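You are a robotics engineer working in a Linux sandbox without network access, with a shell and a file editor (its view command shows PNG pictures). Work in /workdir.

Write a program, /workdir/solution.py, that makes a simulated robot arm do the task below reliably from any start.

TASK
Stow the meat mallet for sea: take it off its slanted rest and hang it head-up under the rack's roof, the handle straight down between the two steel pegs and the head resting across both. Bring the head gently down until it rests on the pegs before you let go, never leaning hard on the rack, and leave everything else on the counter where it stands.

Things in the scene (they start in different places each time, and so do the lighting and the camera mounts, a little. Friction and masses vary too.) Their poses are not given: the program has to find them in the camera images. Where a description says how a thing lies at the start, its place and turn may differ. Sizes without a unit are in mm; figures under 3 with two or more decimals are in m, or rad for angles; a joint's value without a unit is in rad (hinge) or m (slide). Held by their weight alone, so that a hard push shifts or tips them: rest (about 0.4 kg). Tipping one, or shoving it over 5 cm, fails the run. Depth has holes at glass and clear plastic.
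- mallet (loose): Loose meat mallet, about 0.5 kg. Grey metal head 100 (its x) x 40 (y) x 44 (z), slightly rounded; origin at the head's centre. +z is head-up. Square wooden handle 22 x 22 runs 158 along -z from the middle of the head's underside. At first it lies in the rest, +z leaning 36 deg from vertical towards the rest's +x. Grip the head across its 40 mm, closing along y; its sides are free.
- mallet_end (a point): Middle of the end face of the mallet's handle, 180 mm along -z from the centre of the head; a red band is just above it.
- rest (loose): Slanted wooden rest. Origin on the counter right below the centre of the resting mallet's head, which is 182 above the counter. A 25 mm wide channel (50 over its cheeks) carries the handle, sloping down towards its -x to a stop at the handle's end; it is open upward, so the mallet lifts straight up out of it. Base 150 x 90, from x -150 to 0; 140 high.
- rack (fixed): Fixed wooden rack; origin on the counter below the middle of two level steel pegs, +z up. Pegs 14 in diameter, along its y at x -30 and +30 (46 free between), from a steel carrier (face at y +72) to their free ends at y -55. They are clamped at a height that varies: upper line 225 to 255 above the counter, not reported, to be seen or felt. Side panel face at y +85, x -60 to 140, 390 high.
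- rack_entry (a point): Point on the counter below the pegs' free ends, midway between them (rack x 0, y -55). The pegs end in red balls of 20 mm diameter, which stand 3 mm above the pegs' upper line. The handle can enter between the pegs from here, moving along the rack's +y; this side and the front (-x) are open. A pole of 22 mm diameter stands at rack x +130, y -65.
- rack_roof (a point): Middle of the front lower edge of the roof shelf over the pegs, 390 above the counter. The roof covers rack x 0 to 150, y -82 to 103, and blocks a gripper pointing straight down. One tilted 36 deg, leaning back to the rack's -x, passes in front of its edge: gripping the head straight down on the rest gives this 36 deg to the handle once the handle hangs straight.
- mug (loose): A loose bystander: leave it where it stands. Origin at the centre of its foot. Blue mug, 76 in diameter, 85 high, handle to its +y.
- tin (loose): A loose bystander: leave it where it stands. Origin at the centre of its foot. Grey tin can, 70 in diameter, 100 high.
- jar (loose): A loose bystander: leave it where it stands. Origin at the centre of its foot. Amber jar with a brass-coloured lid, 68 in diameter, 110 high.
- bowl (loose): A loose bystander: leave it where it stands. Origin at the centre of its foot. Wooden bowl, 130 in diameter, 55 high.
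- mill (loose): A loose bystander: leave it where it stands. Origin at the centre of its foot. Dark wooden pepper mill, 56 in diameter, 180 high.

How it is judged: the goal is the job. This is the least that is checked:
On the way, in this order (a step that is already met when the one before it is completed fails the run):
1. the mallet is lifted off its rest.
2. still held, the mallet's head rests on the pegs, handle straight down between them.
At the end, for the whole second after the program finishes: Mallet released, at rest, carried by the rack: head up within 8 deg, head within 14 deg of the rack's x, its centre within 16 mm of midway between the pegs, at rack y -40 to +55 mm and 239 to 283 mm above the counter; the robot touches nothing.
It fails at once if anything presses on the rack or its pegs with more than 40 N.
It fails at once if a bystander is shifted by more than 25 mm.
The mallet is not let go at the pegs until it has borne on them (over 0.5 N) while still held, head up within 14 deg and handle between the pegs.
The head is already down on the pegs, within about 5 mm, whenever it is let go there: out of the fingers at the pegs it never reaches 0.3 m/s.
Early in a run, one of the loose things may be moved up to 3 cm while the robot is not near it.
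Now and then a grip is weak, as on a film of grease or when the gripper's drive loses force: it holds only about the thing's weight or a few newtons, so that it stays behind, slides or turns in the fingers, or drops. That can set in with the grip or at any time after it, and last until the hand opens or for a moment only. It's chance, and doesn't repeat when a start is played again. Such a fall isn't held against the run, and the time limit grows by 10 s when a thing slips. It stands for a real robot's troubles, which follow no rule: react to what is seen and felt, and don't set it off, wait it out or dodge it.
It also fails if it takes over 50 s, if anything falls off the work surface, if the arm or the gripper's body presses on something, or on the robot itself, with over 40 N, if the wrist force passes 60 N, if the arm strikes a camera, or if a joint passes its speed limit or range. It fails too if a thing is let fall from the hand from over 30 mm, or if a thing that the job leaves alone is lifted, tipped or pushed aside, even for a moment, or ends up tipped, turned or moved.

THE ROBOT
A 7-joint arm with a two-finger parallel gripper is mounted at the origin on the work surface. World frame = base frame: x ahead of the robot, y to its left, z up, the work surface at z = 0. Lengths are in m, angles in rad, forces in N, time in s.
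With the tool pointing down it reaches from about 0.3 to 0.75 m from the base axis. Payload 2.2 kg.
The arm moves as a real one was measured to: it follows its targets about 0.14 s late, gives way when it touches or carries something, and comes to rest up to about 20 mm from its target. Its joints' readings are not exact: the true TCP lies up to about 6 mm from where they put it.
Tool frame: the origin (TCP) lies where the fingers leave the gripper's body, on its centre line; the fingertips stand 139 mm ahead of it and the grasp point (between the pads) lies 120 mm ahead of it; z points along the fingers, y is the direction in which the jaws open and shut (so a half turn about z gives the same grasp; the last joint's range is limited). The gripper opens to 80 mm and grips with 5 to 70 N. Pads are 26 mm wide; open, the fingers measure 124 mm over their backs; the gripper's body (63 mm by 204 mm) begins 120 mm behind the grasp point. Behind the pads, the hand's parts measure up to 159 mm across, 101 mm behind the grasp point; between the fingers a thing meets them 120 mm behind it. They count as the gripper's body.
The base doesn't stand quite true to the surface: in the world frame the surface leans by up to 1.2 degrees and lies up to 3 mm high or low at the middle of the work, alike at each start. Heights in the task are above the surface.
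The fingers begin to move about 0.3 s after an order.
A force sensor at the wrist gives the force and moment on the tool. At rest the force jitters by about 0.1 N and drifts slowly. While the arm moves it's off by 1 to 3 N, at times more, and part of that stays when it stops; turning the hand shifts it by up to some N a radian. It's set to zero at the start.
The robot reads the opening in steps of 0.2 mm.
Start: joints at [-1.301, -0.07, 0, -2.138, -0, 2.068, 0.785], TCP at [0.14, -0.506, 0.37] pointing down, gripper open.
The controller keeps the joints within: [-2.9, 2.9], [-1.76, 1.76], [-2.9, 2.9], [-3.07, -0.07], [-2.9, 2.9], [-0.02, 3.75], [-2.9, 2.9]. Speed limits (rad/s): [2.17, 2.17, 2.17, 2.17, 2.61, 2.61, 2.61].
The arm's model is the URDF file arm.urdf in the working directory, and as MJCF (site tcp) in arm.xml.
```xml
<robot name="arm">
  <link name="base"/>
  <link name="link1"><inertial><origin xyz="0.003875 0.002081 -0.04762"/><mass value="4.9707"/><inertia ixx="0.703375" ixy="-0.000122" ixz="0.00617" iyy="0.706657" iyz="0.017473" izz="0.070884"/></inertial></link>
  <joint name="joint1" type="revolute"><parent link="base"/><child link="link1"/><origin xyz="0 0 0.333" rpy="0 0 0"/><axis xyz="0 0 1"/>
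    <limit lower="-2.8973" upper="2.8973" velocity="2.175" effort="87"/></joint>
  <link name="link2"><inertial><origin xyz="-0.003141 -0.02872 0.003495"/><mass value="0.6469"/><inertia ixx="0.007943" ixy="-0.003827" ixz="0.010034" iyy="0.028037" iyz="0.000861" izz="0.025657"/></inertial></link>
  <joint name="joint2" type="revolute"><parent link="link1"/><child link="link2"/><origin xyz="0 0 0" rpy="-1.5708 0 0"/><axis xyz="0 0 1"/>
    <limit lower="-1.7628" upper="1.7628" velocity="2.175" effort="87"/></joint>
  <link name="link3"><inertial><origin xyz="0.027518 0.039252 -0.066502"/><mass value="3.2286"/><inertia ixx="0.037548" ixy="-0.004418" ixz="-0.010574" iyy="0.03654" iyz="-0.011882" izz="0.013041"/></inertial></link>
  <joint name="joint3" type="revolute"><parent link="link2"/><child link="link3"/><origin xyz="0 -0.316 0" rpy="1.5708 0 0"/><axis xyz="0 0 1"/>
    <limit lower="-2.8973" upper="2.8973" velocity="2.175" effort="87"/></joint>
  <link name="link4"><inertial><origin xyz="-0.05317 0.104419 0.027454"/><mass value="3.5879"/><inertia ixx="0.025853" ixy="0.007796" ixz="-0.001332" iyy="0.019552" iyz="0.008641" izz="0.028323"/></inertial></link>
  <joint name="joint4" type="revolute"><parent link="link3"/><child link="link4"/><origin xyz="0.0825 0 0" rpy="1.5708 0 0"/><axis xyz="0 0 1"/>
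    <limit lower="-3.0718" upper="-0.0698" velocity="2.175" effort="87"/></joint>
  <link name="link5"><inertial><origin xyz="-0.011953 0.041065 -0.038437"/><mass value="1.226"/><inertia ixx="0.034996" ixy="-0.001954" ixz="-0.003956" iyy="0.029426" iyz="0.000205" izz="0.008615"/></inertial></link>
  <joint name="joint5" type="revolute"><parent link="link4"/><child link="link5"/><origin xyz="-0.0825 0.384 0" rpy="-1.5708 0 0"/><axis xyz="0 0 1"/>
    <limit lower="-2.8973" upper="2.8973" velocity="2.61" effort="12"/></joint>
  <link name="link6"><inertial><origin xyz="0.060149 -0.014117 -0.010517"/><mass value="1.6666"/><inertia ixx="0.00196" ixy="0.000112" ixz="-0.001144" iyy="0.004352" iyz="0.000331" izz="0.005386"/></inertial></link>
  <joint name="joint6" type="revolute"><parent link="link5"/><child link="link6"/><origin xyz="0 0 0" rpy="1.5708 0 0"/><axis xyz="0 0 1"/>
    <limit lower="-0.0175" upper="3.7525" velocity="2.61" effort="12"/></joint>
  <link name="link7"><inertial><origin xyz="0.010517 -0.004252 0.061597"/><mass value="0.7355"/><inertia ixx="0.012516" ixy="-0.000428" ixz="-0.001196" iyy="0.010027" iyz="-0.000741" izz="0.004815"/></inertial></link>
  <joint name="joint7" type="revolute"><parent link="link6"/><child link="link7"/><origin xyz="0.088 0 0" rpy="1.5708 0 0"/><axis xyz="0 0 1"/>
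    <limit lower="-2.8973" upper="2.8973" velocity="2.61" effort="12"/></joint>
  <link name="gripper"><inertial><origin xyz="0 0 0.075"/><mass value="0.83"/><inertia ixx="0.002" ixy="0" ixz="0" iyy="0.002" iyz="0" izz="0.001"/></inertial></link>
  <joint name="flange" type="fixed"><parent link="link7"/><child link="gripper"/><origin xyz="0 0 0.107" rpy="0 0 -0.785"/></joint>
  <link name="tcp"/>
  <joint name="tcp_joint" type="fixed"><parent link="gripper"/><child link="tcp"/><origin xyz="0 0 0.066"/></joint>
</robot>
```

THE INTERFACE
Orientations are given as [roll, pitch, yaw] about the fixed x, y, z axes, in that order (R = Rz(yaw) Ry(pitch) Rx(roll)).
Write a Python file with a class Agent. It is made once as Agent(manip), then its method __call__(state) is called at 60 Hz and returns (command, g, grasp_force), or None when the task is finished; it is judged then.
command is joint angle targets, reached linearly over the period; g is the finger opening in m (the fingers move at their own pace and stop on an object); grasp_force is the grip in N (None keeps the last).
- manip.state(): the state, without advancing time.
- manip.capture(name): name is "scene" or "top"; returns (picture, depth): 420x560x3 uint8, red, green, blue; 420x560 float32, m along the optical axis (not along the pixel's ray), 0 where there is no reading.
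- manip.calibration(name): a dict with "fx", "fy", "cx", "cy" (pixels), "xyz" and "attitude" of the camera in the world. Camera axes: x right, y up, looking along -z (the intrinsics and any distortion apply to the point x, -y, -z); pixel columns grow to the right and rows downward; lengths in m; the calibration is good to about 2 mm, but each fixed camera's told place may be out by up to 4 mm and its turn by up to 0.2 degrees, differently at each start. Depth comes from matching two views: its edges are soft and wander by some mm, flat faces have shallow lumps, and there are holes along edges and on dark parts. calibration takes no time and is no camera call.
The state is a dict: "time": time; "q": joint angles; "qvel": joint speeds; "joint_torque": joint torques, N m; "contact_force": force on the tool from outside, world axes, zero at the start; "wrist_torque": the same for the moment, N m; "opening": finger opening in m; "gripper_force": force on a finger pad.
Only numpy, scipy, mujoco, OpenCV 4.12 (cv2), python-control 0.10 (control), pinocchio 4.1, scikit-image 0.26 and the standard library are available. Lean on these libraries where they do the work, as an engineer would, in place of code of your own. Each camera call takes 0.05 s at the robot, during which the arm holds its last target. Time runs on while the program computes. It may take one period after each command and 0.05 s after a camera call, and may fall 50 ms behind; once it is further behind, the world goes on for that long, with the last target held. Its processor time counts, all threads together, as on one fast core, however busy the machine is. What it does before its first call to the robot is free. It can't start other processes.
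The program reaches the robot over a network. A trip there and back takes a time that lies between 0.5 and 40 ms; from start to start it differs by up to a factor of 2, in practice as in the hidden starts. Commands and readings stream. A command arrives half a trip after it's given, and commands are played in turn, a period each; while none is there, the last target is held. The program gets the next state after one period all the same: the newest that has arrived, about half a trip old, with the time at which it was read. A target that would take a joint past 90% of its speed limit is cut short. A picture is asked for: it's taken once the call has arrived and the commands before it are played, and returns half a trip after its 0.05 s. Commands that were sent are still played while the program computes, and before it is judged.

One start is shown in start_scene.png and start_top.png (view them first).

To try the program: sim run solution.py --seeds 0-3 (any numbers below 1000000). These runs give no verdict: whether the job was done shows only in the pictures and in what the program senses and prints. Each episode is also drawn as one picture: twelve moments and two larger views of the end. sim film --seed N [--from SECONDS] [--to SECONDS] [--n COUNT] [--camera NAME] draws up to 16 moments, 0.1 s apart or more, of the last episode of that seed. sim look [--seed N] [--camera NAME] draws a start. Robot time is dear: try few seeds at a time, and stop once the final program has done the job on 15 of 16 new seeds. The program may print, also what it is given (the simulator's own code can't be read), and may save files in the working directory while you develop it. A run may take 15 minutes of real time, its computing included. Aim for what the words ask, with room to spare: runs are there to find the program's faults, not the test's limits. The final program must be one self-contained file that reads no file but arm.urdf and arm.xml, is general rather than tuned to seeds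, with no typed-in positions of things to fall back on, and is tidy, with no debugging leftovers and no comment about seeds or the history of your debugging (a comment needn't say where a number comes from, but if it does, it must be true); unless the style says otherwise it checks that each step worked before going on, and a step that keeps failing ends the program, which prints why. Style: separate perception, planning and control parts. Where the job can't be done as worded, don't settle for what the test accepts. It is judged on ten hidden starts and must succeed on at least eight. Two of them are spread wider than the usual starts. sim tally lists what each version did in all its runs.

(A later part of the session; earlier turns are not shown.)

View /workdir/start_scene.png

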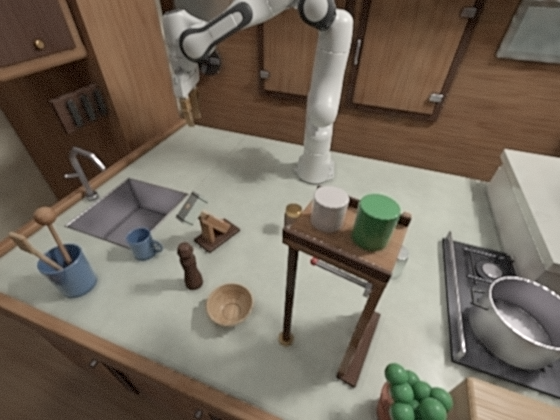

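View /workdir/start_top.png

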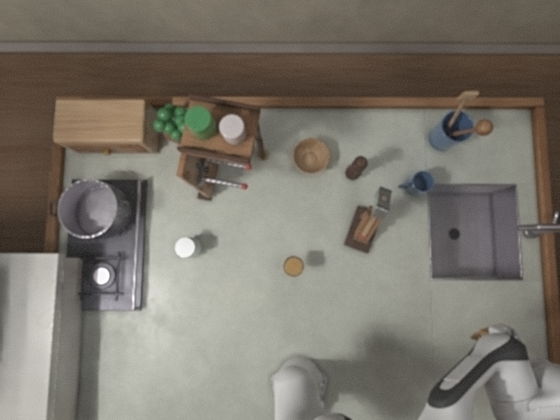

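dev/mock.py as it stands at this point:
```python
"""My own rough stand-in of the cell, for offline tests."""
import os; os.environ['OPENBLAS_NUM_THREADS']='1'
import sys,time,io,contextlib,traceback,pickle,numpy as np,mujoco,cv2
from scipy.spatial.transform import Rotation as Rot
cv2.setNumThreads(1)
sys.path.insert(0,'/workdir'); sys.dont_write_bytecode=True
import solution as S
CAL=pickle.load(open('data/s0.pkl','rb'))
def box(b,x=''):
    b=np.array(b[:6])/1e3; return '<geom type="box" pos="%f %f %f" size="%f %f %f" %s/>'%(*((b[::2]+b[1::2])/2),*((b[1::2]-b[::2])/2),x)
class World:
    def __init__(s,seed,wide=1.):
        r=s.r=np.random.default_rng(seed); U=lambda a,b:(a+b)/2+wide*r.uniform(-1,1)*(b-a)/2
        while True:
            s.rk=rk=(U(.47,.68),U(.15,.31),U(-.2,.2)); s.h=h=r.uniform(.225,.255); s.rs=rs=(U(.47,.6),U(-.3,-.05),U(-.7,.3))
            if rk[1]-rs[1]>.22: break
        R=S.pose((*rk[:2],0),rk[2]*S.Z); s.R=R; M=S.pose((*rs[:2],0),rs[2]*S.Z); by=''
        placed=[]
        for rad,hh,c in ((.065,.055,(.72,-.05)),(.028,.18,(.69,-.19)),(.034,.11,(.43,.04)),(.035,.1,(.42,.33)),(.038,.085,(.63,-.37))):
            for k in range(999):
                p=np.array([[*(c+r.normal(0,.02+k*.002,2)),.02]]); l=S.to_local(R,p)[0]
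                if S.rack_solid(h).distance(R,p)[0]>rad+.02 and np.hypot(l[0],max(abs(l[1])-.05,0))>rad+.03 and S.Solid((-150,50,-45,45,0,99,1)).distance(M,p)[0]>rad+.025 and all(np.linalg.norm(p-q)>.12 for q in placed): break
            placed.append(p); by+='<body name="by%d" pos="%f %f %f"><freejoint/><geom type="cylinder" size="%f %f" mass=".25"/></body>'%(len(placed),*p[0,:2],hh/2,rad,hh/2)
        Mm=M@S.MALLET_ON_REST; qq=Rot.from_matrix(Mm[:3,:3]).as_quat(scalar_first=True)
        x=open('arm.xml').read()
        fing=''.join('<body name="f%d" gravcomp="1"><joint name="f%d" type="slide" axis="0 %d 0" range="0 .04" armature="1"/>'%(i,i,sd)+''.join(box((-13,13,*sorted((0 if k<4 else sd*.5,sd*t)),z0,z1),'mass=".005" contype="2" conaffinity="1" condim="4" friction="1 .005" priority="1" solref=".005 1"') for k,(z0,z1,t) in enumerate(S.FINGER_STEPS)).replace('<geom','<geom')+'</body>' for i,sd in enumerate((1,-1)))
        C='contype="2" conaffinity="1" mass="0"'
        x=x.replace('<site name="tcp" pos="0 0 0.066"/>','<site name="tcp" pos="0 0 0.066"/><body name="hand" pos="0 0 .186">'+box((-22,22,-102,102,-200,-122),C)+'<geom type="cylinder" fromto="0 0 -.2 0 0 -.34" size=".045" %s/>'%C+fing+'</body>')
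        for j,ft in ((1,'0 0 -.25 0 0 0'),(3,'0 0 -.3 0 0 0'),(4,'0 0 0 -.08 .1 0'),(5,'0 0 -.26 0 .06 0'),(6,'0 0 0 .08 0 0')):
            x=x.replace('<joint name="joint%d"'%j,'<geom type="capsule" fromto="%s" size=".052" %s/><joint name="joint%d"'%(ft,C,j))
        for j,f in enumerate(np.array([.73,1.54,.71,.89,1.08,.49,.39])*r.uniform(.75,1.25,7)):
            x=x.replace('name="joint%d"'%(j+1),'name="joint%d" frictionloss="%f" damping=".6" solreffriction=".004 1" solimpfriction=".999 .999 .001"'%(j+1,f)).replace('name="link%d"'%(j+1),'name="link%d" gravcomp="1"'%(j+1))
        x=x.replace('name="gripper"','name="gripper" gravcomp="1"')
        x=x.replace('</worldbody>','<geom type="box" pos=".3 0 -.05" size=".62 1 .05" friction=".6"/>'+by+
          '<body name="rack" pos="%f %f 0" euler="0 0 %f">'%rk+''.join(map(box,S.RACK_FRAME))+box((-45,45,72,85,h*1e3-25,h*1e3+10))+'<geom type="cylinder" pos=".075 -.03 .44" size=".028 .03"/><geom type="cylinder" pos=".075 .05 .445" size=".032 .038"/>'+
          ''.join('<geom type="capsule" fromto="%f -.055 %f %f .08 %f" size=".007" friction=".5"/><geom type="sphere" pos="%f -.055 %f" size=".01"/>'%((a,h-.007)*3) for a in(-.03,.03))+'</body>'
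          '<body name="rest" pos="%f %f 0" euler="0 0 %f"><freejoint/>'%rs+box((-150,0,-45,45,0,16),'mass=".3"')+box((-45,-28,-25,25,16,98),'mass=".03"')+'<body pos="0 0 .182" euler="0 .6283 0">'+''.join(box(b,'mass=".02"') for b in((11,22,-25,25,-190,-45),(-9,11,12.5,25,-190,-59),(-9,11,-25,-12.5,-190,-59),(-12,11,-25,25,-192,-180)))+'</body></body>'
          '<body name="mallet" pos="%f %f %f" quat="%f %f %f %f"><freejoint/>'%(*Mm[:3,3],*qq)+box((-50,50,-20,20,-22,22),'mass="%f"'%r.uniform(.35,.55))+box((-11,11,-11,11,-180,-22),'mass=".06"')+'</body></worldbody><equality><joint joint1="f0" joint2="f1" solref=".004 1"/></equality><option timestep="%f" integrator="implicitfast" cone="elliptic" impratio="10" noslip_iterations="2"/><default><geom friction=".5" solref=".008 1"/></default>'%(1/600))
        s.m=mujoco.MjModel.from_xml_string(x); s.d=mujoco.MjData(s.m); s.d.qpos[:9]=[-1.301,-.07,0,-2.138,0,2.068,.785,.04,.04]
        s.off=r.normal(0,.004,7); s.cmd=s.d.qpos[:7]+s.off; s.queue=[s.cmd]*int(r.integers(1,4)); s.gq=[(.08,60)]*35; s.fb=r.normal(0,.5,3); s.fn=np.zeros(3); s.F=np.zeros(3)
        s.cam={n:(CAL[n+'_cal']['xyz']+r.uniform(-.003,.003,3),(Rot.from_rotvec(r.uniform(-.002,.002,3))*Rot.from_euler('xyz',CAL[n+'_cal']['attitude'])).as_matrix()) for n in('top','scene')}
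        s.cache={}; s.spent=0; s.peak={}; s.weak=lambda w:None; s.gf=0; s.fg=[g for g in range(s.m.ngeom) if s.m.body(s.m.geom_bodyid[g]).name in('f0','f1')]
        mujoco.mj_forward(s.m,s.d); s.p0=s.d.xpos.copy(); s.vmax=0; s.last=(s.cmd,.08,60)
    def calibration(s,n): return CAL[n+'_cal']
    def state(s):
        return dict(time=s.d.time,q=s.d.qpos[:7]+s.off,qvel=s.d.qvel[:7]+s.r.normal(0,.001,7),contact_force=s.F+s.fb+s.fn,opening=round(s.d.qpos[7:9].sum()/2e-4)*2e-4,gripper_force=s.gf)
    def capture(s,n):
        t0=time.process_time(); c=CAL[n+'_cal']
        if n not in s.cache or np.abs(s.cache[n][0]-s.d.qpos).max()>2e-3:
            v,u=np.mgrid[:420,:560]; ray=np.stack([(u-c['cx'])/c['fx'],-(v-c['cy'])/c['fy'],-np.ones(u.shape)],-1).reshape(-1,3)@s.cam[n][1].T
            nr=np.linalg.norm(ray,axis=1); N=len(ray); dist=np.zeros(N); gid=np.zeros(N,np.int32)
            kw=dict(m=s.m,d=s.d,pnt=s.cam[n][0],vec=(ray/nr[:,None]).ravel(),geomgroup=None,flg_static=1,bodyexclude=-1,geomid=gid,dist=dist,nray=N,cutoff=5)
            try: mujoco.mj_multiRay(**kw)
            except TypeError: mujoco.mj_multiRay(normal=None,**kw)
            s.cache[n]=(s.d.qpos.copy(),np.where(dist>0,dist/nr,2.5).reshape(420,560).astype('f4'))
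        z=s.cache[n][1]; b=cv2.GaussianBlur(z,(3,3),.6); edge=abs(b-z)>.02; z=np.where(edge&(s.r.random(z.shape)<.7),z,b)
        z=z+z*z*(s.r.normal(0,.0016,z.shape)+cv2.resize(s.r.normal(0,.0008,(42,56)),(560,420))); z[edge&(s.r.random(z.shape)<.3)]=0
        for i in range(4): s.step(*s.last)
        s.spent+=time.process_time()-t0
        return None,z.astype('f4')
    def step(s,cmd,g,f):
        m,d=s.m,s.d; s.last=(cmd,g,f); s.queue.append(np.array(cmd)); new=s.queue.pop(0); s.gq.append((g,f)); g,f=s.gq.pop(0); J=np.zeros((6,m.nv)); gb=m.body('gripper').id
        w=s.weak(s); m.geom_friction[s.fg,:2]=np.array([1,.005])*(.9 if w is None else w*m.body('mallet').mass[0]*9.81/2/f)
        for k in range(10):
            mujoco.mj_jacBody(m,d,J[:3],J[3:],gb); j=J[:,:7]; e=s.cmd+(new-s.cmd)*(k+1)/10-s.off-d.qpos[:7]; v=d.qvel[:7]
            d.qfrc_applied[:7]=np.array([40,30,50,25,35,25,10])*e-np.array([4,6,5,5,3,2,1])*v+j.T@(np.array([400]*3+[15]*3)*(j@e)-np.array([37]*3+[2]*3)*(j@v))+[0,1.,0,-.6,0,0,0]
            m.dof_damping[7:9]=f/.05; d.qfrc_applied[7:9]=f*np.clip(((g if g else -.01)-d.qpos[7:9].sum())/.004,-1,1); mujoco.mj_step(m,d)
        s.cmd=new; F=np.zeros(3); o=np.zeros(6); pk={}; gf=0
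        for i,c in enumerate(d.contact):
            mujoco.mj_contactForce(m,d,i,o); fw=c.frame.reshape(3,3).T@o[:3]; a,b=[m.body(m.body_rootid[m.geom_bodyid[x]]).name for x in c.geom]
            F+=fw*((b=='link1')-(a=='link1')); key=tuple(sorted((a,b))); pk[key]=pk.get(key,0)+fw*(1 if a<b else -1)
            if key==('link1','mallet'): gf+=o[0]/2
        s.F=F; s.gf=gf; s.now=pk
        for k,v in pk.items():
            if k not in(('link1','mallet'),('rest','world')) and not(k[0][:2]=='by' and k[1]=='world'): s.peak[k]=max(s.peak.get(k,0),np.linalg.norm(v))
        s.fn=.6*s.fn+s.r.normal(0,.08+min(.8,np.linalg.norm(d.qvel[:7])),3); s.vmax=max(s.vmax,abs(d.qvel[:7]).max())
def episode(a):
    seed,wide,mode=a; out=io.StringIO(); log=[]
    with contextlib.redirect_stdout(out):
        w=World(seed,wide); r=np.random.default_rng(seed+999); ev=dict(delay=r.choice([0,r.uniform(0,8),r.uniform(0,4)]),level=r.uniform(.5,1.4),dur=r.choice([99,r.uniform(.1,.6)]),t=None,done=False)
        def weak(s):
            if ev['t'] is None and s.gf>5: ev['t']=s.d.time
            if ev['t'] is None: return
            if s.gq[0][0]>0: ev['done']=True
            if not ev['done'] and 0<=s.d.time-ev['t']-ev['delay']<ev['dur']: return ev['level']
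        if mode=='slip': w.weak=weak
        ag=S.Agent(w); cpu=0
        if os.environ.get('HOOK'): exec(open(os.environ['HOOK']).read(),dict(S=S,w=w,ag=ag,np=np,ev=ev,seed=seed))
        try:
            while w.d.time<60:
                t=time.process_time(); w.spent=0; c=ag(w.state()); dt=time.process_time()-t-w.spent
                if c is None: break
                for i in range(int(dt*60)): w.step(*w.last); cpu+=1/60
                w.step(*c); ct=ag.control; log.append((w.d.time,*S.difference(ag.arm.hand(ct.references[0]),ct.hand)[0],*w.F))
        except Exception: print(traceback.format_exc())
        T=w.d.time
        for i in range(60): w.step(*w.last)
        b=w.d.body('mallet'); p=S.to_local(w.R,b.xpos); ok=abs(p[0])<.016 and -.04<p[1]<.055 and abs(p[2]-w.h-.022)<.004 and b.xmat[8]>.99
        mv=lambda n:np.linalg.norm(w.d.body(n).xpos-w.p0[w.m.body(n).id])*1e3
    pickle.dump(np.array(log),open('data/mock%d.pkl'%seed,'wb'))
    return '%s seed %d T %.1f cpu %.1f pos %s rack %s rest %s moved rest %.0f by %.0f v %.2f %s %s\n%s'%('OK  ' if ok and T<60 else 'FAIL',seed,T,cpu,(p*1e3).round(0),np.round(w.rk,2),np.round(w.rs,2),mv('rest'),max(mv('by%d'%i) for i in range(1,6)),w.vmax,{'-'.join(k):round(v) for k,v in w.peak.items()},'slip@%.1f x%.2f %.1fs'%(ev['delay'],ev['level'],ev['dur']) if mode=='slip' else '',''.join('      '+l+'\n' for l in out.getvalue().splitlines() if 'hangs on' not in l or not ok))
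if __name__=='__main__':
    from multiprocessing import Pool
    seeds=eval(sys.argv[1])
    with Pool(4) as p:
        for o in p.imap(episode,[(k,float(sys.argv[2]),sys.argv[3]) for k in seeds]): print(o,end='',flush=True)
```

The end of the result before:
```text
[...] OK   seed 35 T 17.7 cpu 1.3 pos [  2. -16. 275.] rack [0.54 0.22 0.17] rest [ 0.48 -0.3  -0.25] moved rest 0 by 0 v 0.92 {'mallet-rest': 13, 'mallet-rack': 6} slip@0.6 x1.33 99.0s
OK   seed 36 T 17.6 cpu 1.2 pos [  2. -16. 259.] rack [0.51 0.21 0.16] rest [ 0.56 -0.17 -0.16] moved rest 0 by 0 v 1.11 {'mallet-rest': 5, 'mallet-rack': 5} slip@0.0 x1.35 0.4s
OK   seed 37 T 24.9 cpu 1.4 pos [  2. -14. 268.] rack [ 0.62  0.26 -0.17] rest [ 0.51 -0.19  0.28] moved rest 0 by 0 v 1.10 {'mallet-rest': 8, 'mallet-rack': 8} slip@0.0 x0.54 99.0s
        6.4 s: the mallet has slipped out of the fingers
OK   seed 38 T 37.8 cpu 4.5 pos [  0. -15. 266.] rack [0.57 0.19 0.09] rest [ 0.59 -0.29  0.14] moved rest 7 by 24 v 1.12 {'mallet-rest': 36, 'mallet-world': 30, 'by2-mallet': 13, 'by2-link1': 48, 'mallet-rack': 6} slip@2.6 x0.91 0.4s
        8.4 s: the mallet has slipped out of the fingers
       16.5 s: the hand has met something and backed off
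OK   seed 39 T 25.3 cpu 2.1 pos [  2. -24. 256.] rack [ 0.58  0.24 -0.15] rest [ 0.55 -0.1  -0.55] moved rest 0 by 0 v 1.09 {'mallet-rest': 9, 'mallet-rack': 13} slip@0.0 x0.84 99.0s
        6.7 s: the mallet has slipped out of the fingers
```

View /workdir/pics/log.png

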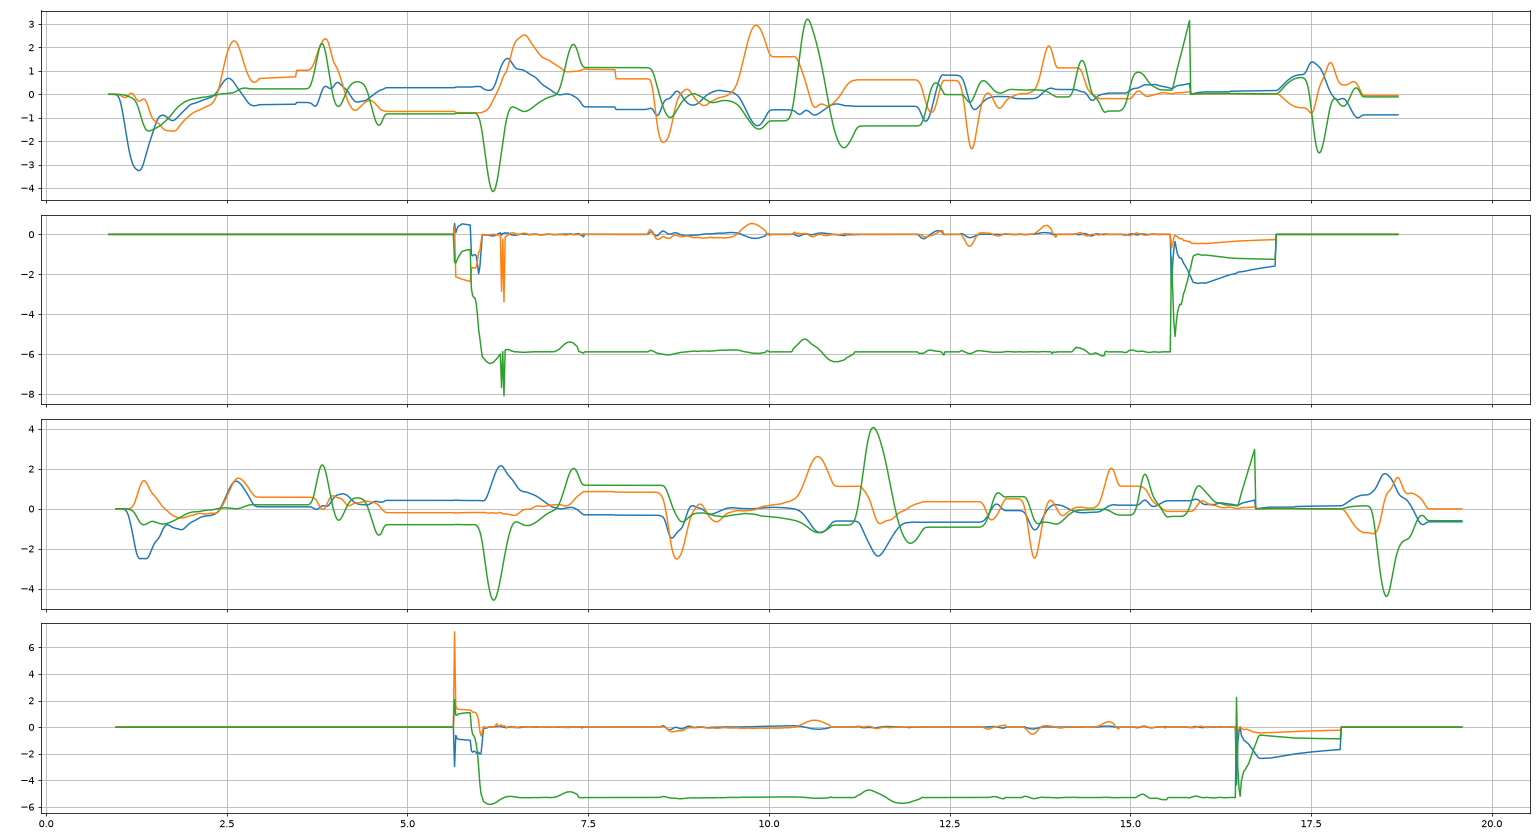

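```bash
cd /workdir; cat solution.py dev/wrap.py > logged.py; sim run logged.py --seeds 5,7,8,9,10,11
```

```text
seed 5: ran (21.4 s, 3.0 s of it while the program computed)
  peaks (forces smoothed over 0.04 s; joint_speed as a share of its limit): {'wrist_N': 7.55, 'joint_speed': 0.42}
  printed:
    4.8 look sup 0.77 off [ 0.3  1.9 -0. ] m [  40.1 -292.6  -69.3] [  3.9  35.9 -11.9] d [-0.2 -0.2  0. ] [ 0.  -0.   0.2] F [-0.9 -1.5 -0. ]
    9.0 look sup 0.64 off [ 0.3  2.1 -0. ] m [  40.5 -291.   115.3] [  4.   36.5 -11.8] d [ 0.4  0.7 -0.5] [0.1 0.6 0. ] F [-0.8 -1.3 -5.7]
    13.0 look sup 0.83 off [ 0.5 -0.8 -0. ] m [  -0.8 -153.8   40.8] [ 0.  -0.2  0. ] d [-0.5 -1.3  0.8] [ 0.  -0.2  0. ] F [-2.3 -1.9 -7.2]
    18.0 look sup 0.86 off [ 0.5 -0.4 -0. ] m [  1.9 -23.    2.6] [ 0.1 -0.4  0. ] d [-0.   1.2 -0.2] [-0.   0.1 -0. ] F [-3.2 -2.  -3. ]
    20.1 look sup 0.81 off [ 0.4  0.8 -0. ] m [  2.  -24.2   2. ] [-2.7  0.1 -0. ] d [ 0.2 -1.2 -0.6] [-2.8  0.3 -0.1] F [-2.3 -1.9 -1.5]
     20.1 s: the mallet hangs on the pegs
    data/run_400382.pkl rack [477.9 190.9] 0.251
seed 7: ran (18.92 s, 1.25 s of it while the program computed)
  peaks (forces smoothed over 0.04 s; joint_speed as a share of its limit): {'wrist_N': 6.95, 'joint_speed': 0.4}
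  printed:
    3.2 look sup 0.86 off [-0.6 -0.8 -0. ] m [-121.7 -450.6  -72.3] [ 10.6  34.9 -32.7] d [-0.2 -0.3  0. ] [ 0.  0. -0.] F [-0.9  0.8 -0.1]
    7.4 look sup 0.78 off [-0.8 -1.  -0. ] m [-124.1 -449.   111.5] [ 10.   33.4 -32.9] d [-1.6  2.4 -0.8] [-1.  -1.2 -0. ] F [-0.6  0.8 -5.3]
    10.0 look sup 0.89 off [-0.5  2.8 -0. ] m [   1.7 -151.1   45.2] [-0.1  1.5 -0.1] d [ 1.5 -4.   4.8] [ 0.1  1.5 -0. ] F [-2.   0.7 -5.6]
    15.6 look sup 0.84 off [-0.5  2.5 -0. ] m [  2.  -27.2   0.7] [ 0.1 -0.1  0. ] d [ 0.5 -2.5  0.8] [ 0.   0.3 -0. ] F [-2.9  0.4 -1.6]
    17.6 look sup 0.82 off [-0.6  1.1 -0. ] m [  2.  -24.4   0.1] [-1.4  0.2 -0.4] d [ 0.2  2.9 -0.7] [-1.4  0.4 -0.4] F [-2.   0.8 -0.7]
     17.6 s: the mallet hangs on the pegs
    data/run_383422.pkl rack [632.3 229.2] 0.254
seed 8: ran (20.26 s, 1.83 s of it while the program computed)
  peaks (forces smoothed over 0.04 s; joint_speed as a share of its limit): {'wrist_N': 6.93, 'joint_speed': 0.42}
  printed:
    3.8 look sup 0.79 off [ 1.  -1.6 -0. ] m [  66.7 -328.1  -70.6] [-11.1  34.8  34.2] d [ 1.9 -2.9  0. ] [ 0.   0.  -3.6] F [4.3 1.5 0.5]
    7.9 look sup 0.75 off [-0.1  0.3  0. ] m [  65.1 -325.6  108.7] [-11.1  34.9  34.3] d [-0.1  0.2 -5.3] [-0.   0.1  0. ] F [ 4.3  1.4 -4.6]
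    12.4 look sup 0.88 off [-0.3 -2.4  0. ] m [   1.4 -154.2   19.8] [-0.  -0.3  0. ] d [ 1.2 -1.6 -0.8] [-0.  -0.3  0. ] F [ 1.9  0.2 -3.9]
    16.9 look sup 0.86 off [-0.4 -3.   0. ] m [  0.2 -25.3   2.7] [ 0.1 -0.7  0. ] d [-0.7 -0.1  1. ] [-0.  -0.3 -0. ] F [0.9 0.1 0.8]
    18.9 look sup 0.81 off [-0.4 -3.2  0. ] m [  0.5 -25.    1.7] [-0.1  0.2  0.2] d [ 0.4  0.3 -1. ] [-0.1  0.9  0.1] F [2.  0.3 1. ]
     18.9 s: the mallet hangs on the pegs
    data/run_396541.pkl rack [482.5 257. ] 0.253
seed 9: ran (20.88 s, 1.99 s of it while the program computed)
  peaks (forces smoothed over 0.04 s; joint_speed as a share of its limit): {'wrist_N': 5.73, 'joint_speed': 0.42}
  printed:
    3.3 look sup 0.83 off [ 2.1  6.  -0. ] m [ -87.8 -550.3  -65.8] [  6.   35.7 -18.5] d [-0.1  0.4  0. ] [-0.  -0.  -0.1] F [-0.5  1.4  0. ]
    7.3 look sup 0.72 off [ 1.9  5.4 -0. ] m [ -88.6 -548.3  119.5] [  6.1  35.9 -18.4] d [-0.9  2.1  0.8] [0.1 0.2 0. ] F [-0.4  1.3 -4.2]
    12.8 look sup 0.80 off [ 1.9  4.3 -0. ] m [   1.7 -154.9   23.9] [-0.1 -0.2 -0.1] d [ 1.6 -2.9  3.3] [-0.  -0.2  0. ] F [-1.1  1.5 -3.7]
    17.5 look sup 0.82 off [ 1.9  4.3 -0. ] m [  1.4 -16.5   1.4] [ 0.  -0.1  0. ] d [-0.4 -0.7  0.4] [ 0.   0.4 -0. ] F [-2.   1.2  0.7]
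    19.6 look sup 0.81 off [ 1.9  4.  -0. ] m [  1.2 -15.5   0.9] [-0.6  0.2 -1.4] d [-0.2  1.1 -0.6] [-0.7  0.2 -1.4] F [-1.1  1.5  0.3]
     19.6 s: the mallet hangs on the pegs
    data/run_410327.pkl rack [603.2 174.4] 0.248
seed 10: ran (19.27 s, 1.3 s of it while the program computed)
  peaks (forces smoothed over 0.04 s; joint_speed as a share of its limit): {'wrist_N': 7.49, 'joint_speed': 0.42}
  printed:
    2.9 look sup 0.84 off [ 1.6  2.3 -0. ] m [-173.9 -568.5  -74.4] [ 13.2  34.4 -40.6] d [-1.2  1.2  0. ] [ 0. -0.  0.] F [ 0.2 -1.  -0.1]
    7.1 look sup 0.73 off [ 1.9  2.8 -0. ] m [-174.1 -564.8  111. ] [ 13.5  34.7 -40.2] d [-1.3  2.4  0.8] [0.3 0.3 0.1] F [ 0.4 -0.8 -5.8]
    10.5 look sup 0.90 off [ 1.8  3.3 -0. ] m [   3.  -152.6   25.1] [-0.1 -0.4 -0.1] d [ 2.9 -1.8  5.4] [ 0.1 -0.5  0. ] F [ 1.5 -1.2 -5.7]
    15.8 look sup 0.80 off [ 1.7  4.1 -0. ] m [  0.9 -21.9   0.9] [ 0.  -0.7 -0. ] d [-1.2  2.2  0.5] [ 0.  -0.1 -0. ] F [ 0.7 -1.6 -1.3]
    18.0 look sup 0.82 off [ 2.   1.9 -0. ] m [  1.2 -23.7   0.7] [-1.2 -0.  -1.6] d [ 0.5 -1.7 -0.2] [-1.3  0.5 -1.6] F [ 1.5 -1.4 -0.3]
     18.0 s: the mallet hangs on the pegs
    data/run_392966.pkl rack [597.6 225. ] 0.256
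seed 11: ran (18.76 s, 1.56 s of it while the program computed)
  peaks (forces smoothed over 0.04 s; joint_speed as a share of its limit): {'wrist_N': 5.82, 'joint_speed': 0.42}
  printed:
    3.2 look sup 0.80 off [ 1.5  5.3 -0. ] m [  28.3 -637.8  -78.2] [  4.5  35.8 -13.8] d [-0.   0.3  0. ] [-0.   0.  -0.8] F [0.3 0.3 0.2]
    7.4 look sup 0.75 off [ 1.6  5.5 -0. ] m [  28.9 -635.9  105.4] [  4.6  36.8 -13.7] d [ 0.4  0.9 -1. ] [0.3 0.9 0. ] F [ 0.4  0.6 -4.2]
    10.8 look sup 0.84 off [ 1.2 -2.9  0. ] m [  -2.2 -160.4   21.7] [-0.1 -0.4 -0.1] d [-2.7 -0.6  1.7] [-0.  -0.4  0. ] F [-0.7  0.6 -4.2]
    15.4 look sup 0.83 off [ 1.2 -2.1  0. ] m [  0.3 -24.    2.1] [ 0.1 -0.4 -0. ] d [-0.9 -0.2  0.5] [ 0.   0.1 -0. ] F [-1.7  0.4  0.1]
    17.4 look sup 0.83 off [ 1.2 -3.   0. ] m [  0.7 -24.2   1.7] [ 0.1  0.4 -1.1] d [ 0.4 -0.2 -0.4] [ 0.1  0.8 -1.1] F [-0.9  0.5 -0.2]
     17.4 s: the mallet hangs on the pegs
    data/run_408951.pkl rack [495.  339.2] 0.26
seed 5 drawn, picture: /workdir/pics/film_19_5.png
seed 7 drawn, picture: /workdir/pics/film_19_7.png
seed 8 drawn, picture: /workdir/pics/film_19_8.png
seed 9 drawn, picture: /workdir/pics/film_19_9.png
seed 10 drawn, picture: /workdir/pics/film_19_10.png
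seed 11 drawn, picture: /workdir/pics/film_19_11.png
6 run
```

```bash
cd /workdir; sed -i "s/        if mode=='slip': w.weak=weak/        if mode=='drop': ev.update(level=.5,dur=99,delay=r.uniform(.8,9))\n        if mode!='none': w.weak=weak/; s/if mode=='slip' else/if mode!='none' else/; s/for l in out.getvalue().splitlines() if/for l in {l[8:]:l for l in out.getvalue().splitlines()[::-1]}.values().__reversed__() if 'giving' not in l if/" dev/mock.py
cat > dev/hook.py <<'E'
P=S.Planner; 
if not hasattr(P,'op'): P.op=P.pick
def pick(s,m):
    try: return P.op(s,m)
    except S.StepFailed:
        b=w.d.body('mallet'); print('        true',b.xpos.round(3),b.xmat.reshape(3,3)[:,1:].T.round(2).tolist(),'est',m[:3,3].round(3),m[:3,1:3].T.round(2).tolist())
        for i,g0 in enumerate(S.HEAD_GRIPS+S.HANDLE_GRIPS):
            o=[]
            for roll in (S.pose(),S.HALF_TURN):
                g=S.replace(g0,pose=g0.pose@roll); o.append('hang %.0f'%(1e3*S.roomiest(s._hangings(g),.01)[0]))
                for tw in (m,m@S.HALF_TURN):
                    h=tw@g.pose
                    if h[2,2]>-.5: continue
                    q=s.posture(h); a=None if q is None else s.line(q,h@S.STAND_OFF)
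                    o.append('noik' if q is None else 'noline' if a is None else 'room %.0f lift %d'%(1e3*s.clearance(a,g.release,floor=-.008),bool(s.lift(q,g))))
            if len(o)>2: print('        ',i,o)
        raise
P.pick=pick; S.Agent.ATTEMPTS=2
E
HOOK=dev/hook.py python dev/mock.py '[1,7,12,22,27,29]' 1 slip
```

```text
FAIL seed 1 T 13.0 cpu 1.5 pos [  94. -453.   52.] rack [ 0.58  0.3  -0.14] rest [ 0.51 -0.19  0.13] moved rest 2 by 0 v 0.82 {'mallet-rest': 11, 'mallet-world': 9, 'by1-mallet': 3} slip@2.4 x0.68 99.0s
        8.1 s: the mallet has slipped out of the fingers
       12.1 s: the mallet is not to be seen
FAIL seed 7 T 12.6 cpu 3.0 pos [-118. -381.   32.] rack [0.6  0.29 0.11] rest [ 0.51 -0.08 -0.69] moved rest 4 by 0 v 0.87 {'mallet-rest': 15, 'mallet-world': 29} slip@2.4 x0.71 99.0s
        8.4 s: the mallet has slipped out of the fingers
              true [ 0.526 -0.098  0.032] [[0.63, 0.77, 0.0], [-0.17, 0.14, -0.98]] est [ 0.524 -0.1    0.032] [[-0.63, -0.78, -0.0], [-0.17, 0.14, -0.98]]
       10.4 s: the mallet lies where no grip can reach it
FAIL seed 12 T 13.4 cpu 4.1 pos [ 114. -615.   20.] rack [ 0.52  0.3  -0.12] rest [ 0.52 -0.24 -0.03] moved rest 1 by 0 v 0.79 {'mallet-rest': 6, 'mallet-world': 38} slip@2.3 x0.57 99.0s
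        8.6 s: the mallet has slipped out of the fingers
              true [ 0.56  -0.323  0.02 ] [[0.0, -0.0, 1.0], [-0.33, 0.94, 0.0]] est [ 0.562 -0.326  0.02 ] [[0.01, 0.0, -1.0], [-0.32, 0.95, -0.0]]
               5 ['hang 4', 'room -2 lift 1', 'hang 4', 'room -2 lift 1']
               7 ['hang 8', 'room -2 lift 1', 'hang 8', 'room -2 lift 1']
               9 ['hang 12', 'room 3 lift 1', 'hang 12', 'room 3 lift 1']
       10.7 s: the mallet lies where no grip can reach it
FAIL seed 22 T 14.0 cpu 4.0 pos [  98. -274.   27.] rack [ 0.55  0.18 -0.16] rest [ 0.53 -0.05  0.15] moved rest 4 by 1 v 1.08 {'mallet-rest': 128, 'mallet-world': 50, 'by1-mallet': 7} slip@3.0 x0.60 0.2s
        9.0 s: the mallet has slipped out of the fingers
              true [ 0.599 -0.104  0.027] [[0.36, 0.18, -0.91], [-0.82, -0.41, -0.41]] est [ 0.599 -0.105  0.027] [[0.36, 0.19, -0.91], [-0.82, -0.41, -0.41]]
               5 ['hang 4', 'room -6 lift 1', 'hang 4', 'room -6 lift 1']
               7 ['hang 8', 'room 1 lift 1', 'hang 8', 'room 1 lift 1']
               9 ['hang 12', 'room -12 lift 1', 'hang 10', 'room -12 lift 1']
       11.1 s: the mallet lies where no grip can reach it
FAIL seed 27 T 11.9 cpu 3.2 pos [  43. -325.   32.] rack [ 0.62  0.2  -0.15] rest [ 0.59 -0.1  -0.69] moved rest 4 by 193 v 0.86 {'mallet-rest': 30, 'mallet-world': 171} slip@1.4 x0.53 99.0s
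        7.3 s: the mallet has slipped out of the fingers
              true [ 0.61  -0.127  0.032] [[0.57, 0.82, 0.01], [-0.15, 0.12, -0.98]] est [ 0.609 -0.128  0.032] [[-0.57, -0.82, -0.02], [-0.15, 0.12, -0.98]]
        9.6 s: the mallet lies where no grip can reach it
OK   seed 29 T 28.4 cpu 2.2 pos [  2. -15. 255.] rack [0.48 0.23 0.01] rest [ 0.49 -0.29 -0.31] moved rest 0 by 0 v 1.10 {'mallet-rest': 13, 'mallet-rack': 6} slip@1.5 x0.66 0.5s
        7.2 s: the mallet has slipped out of the fingers
```

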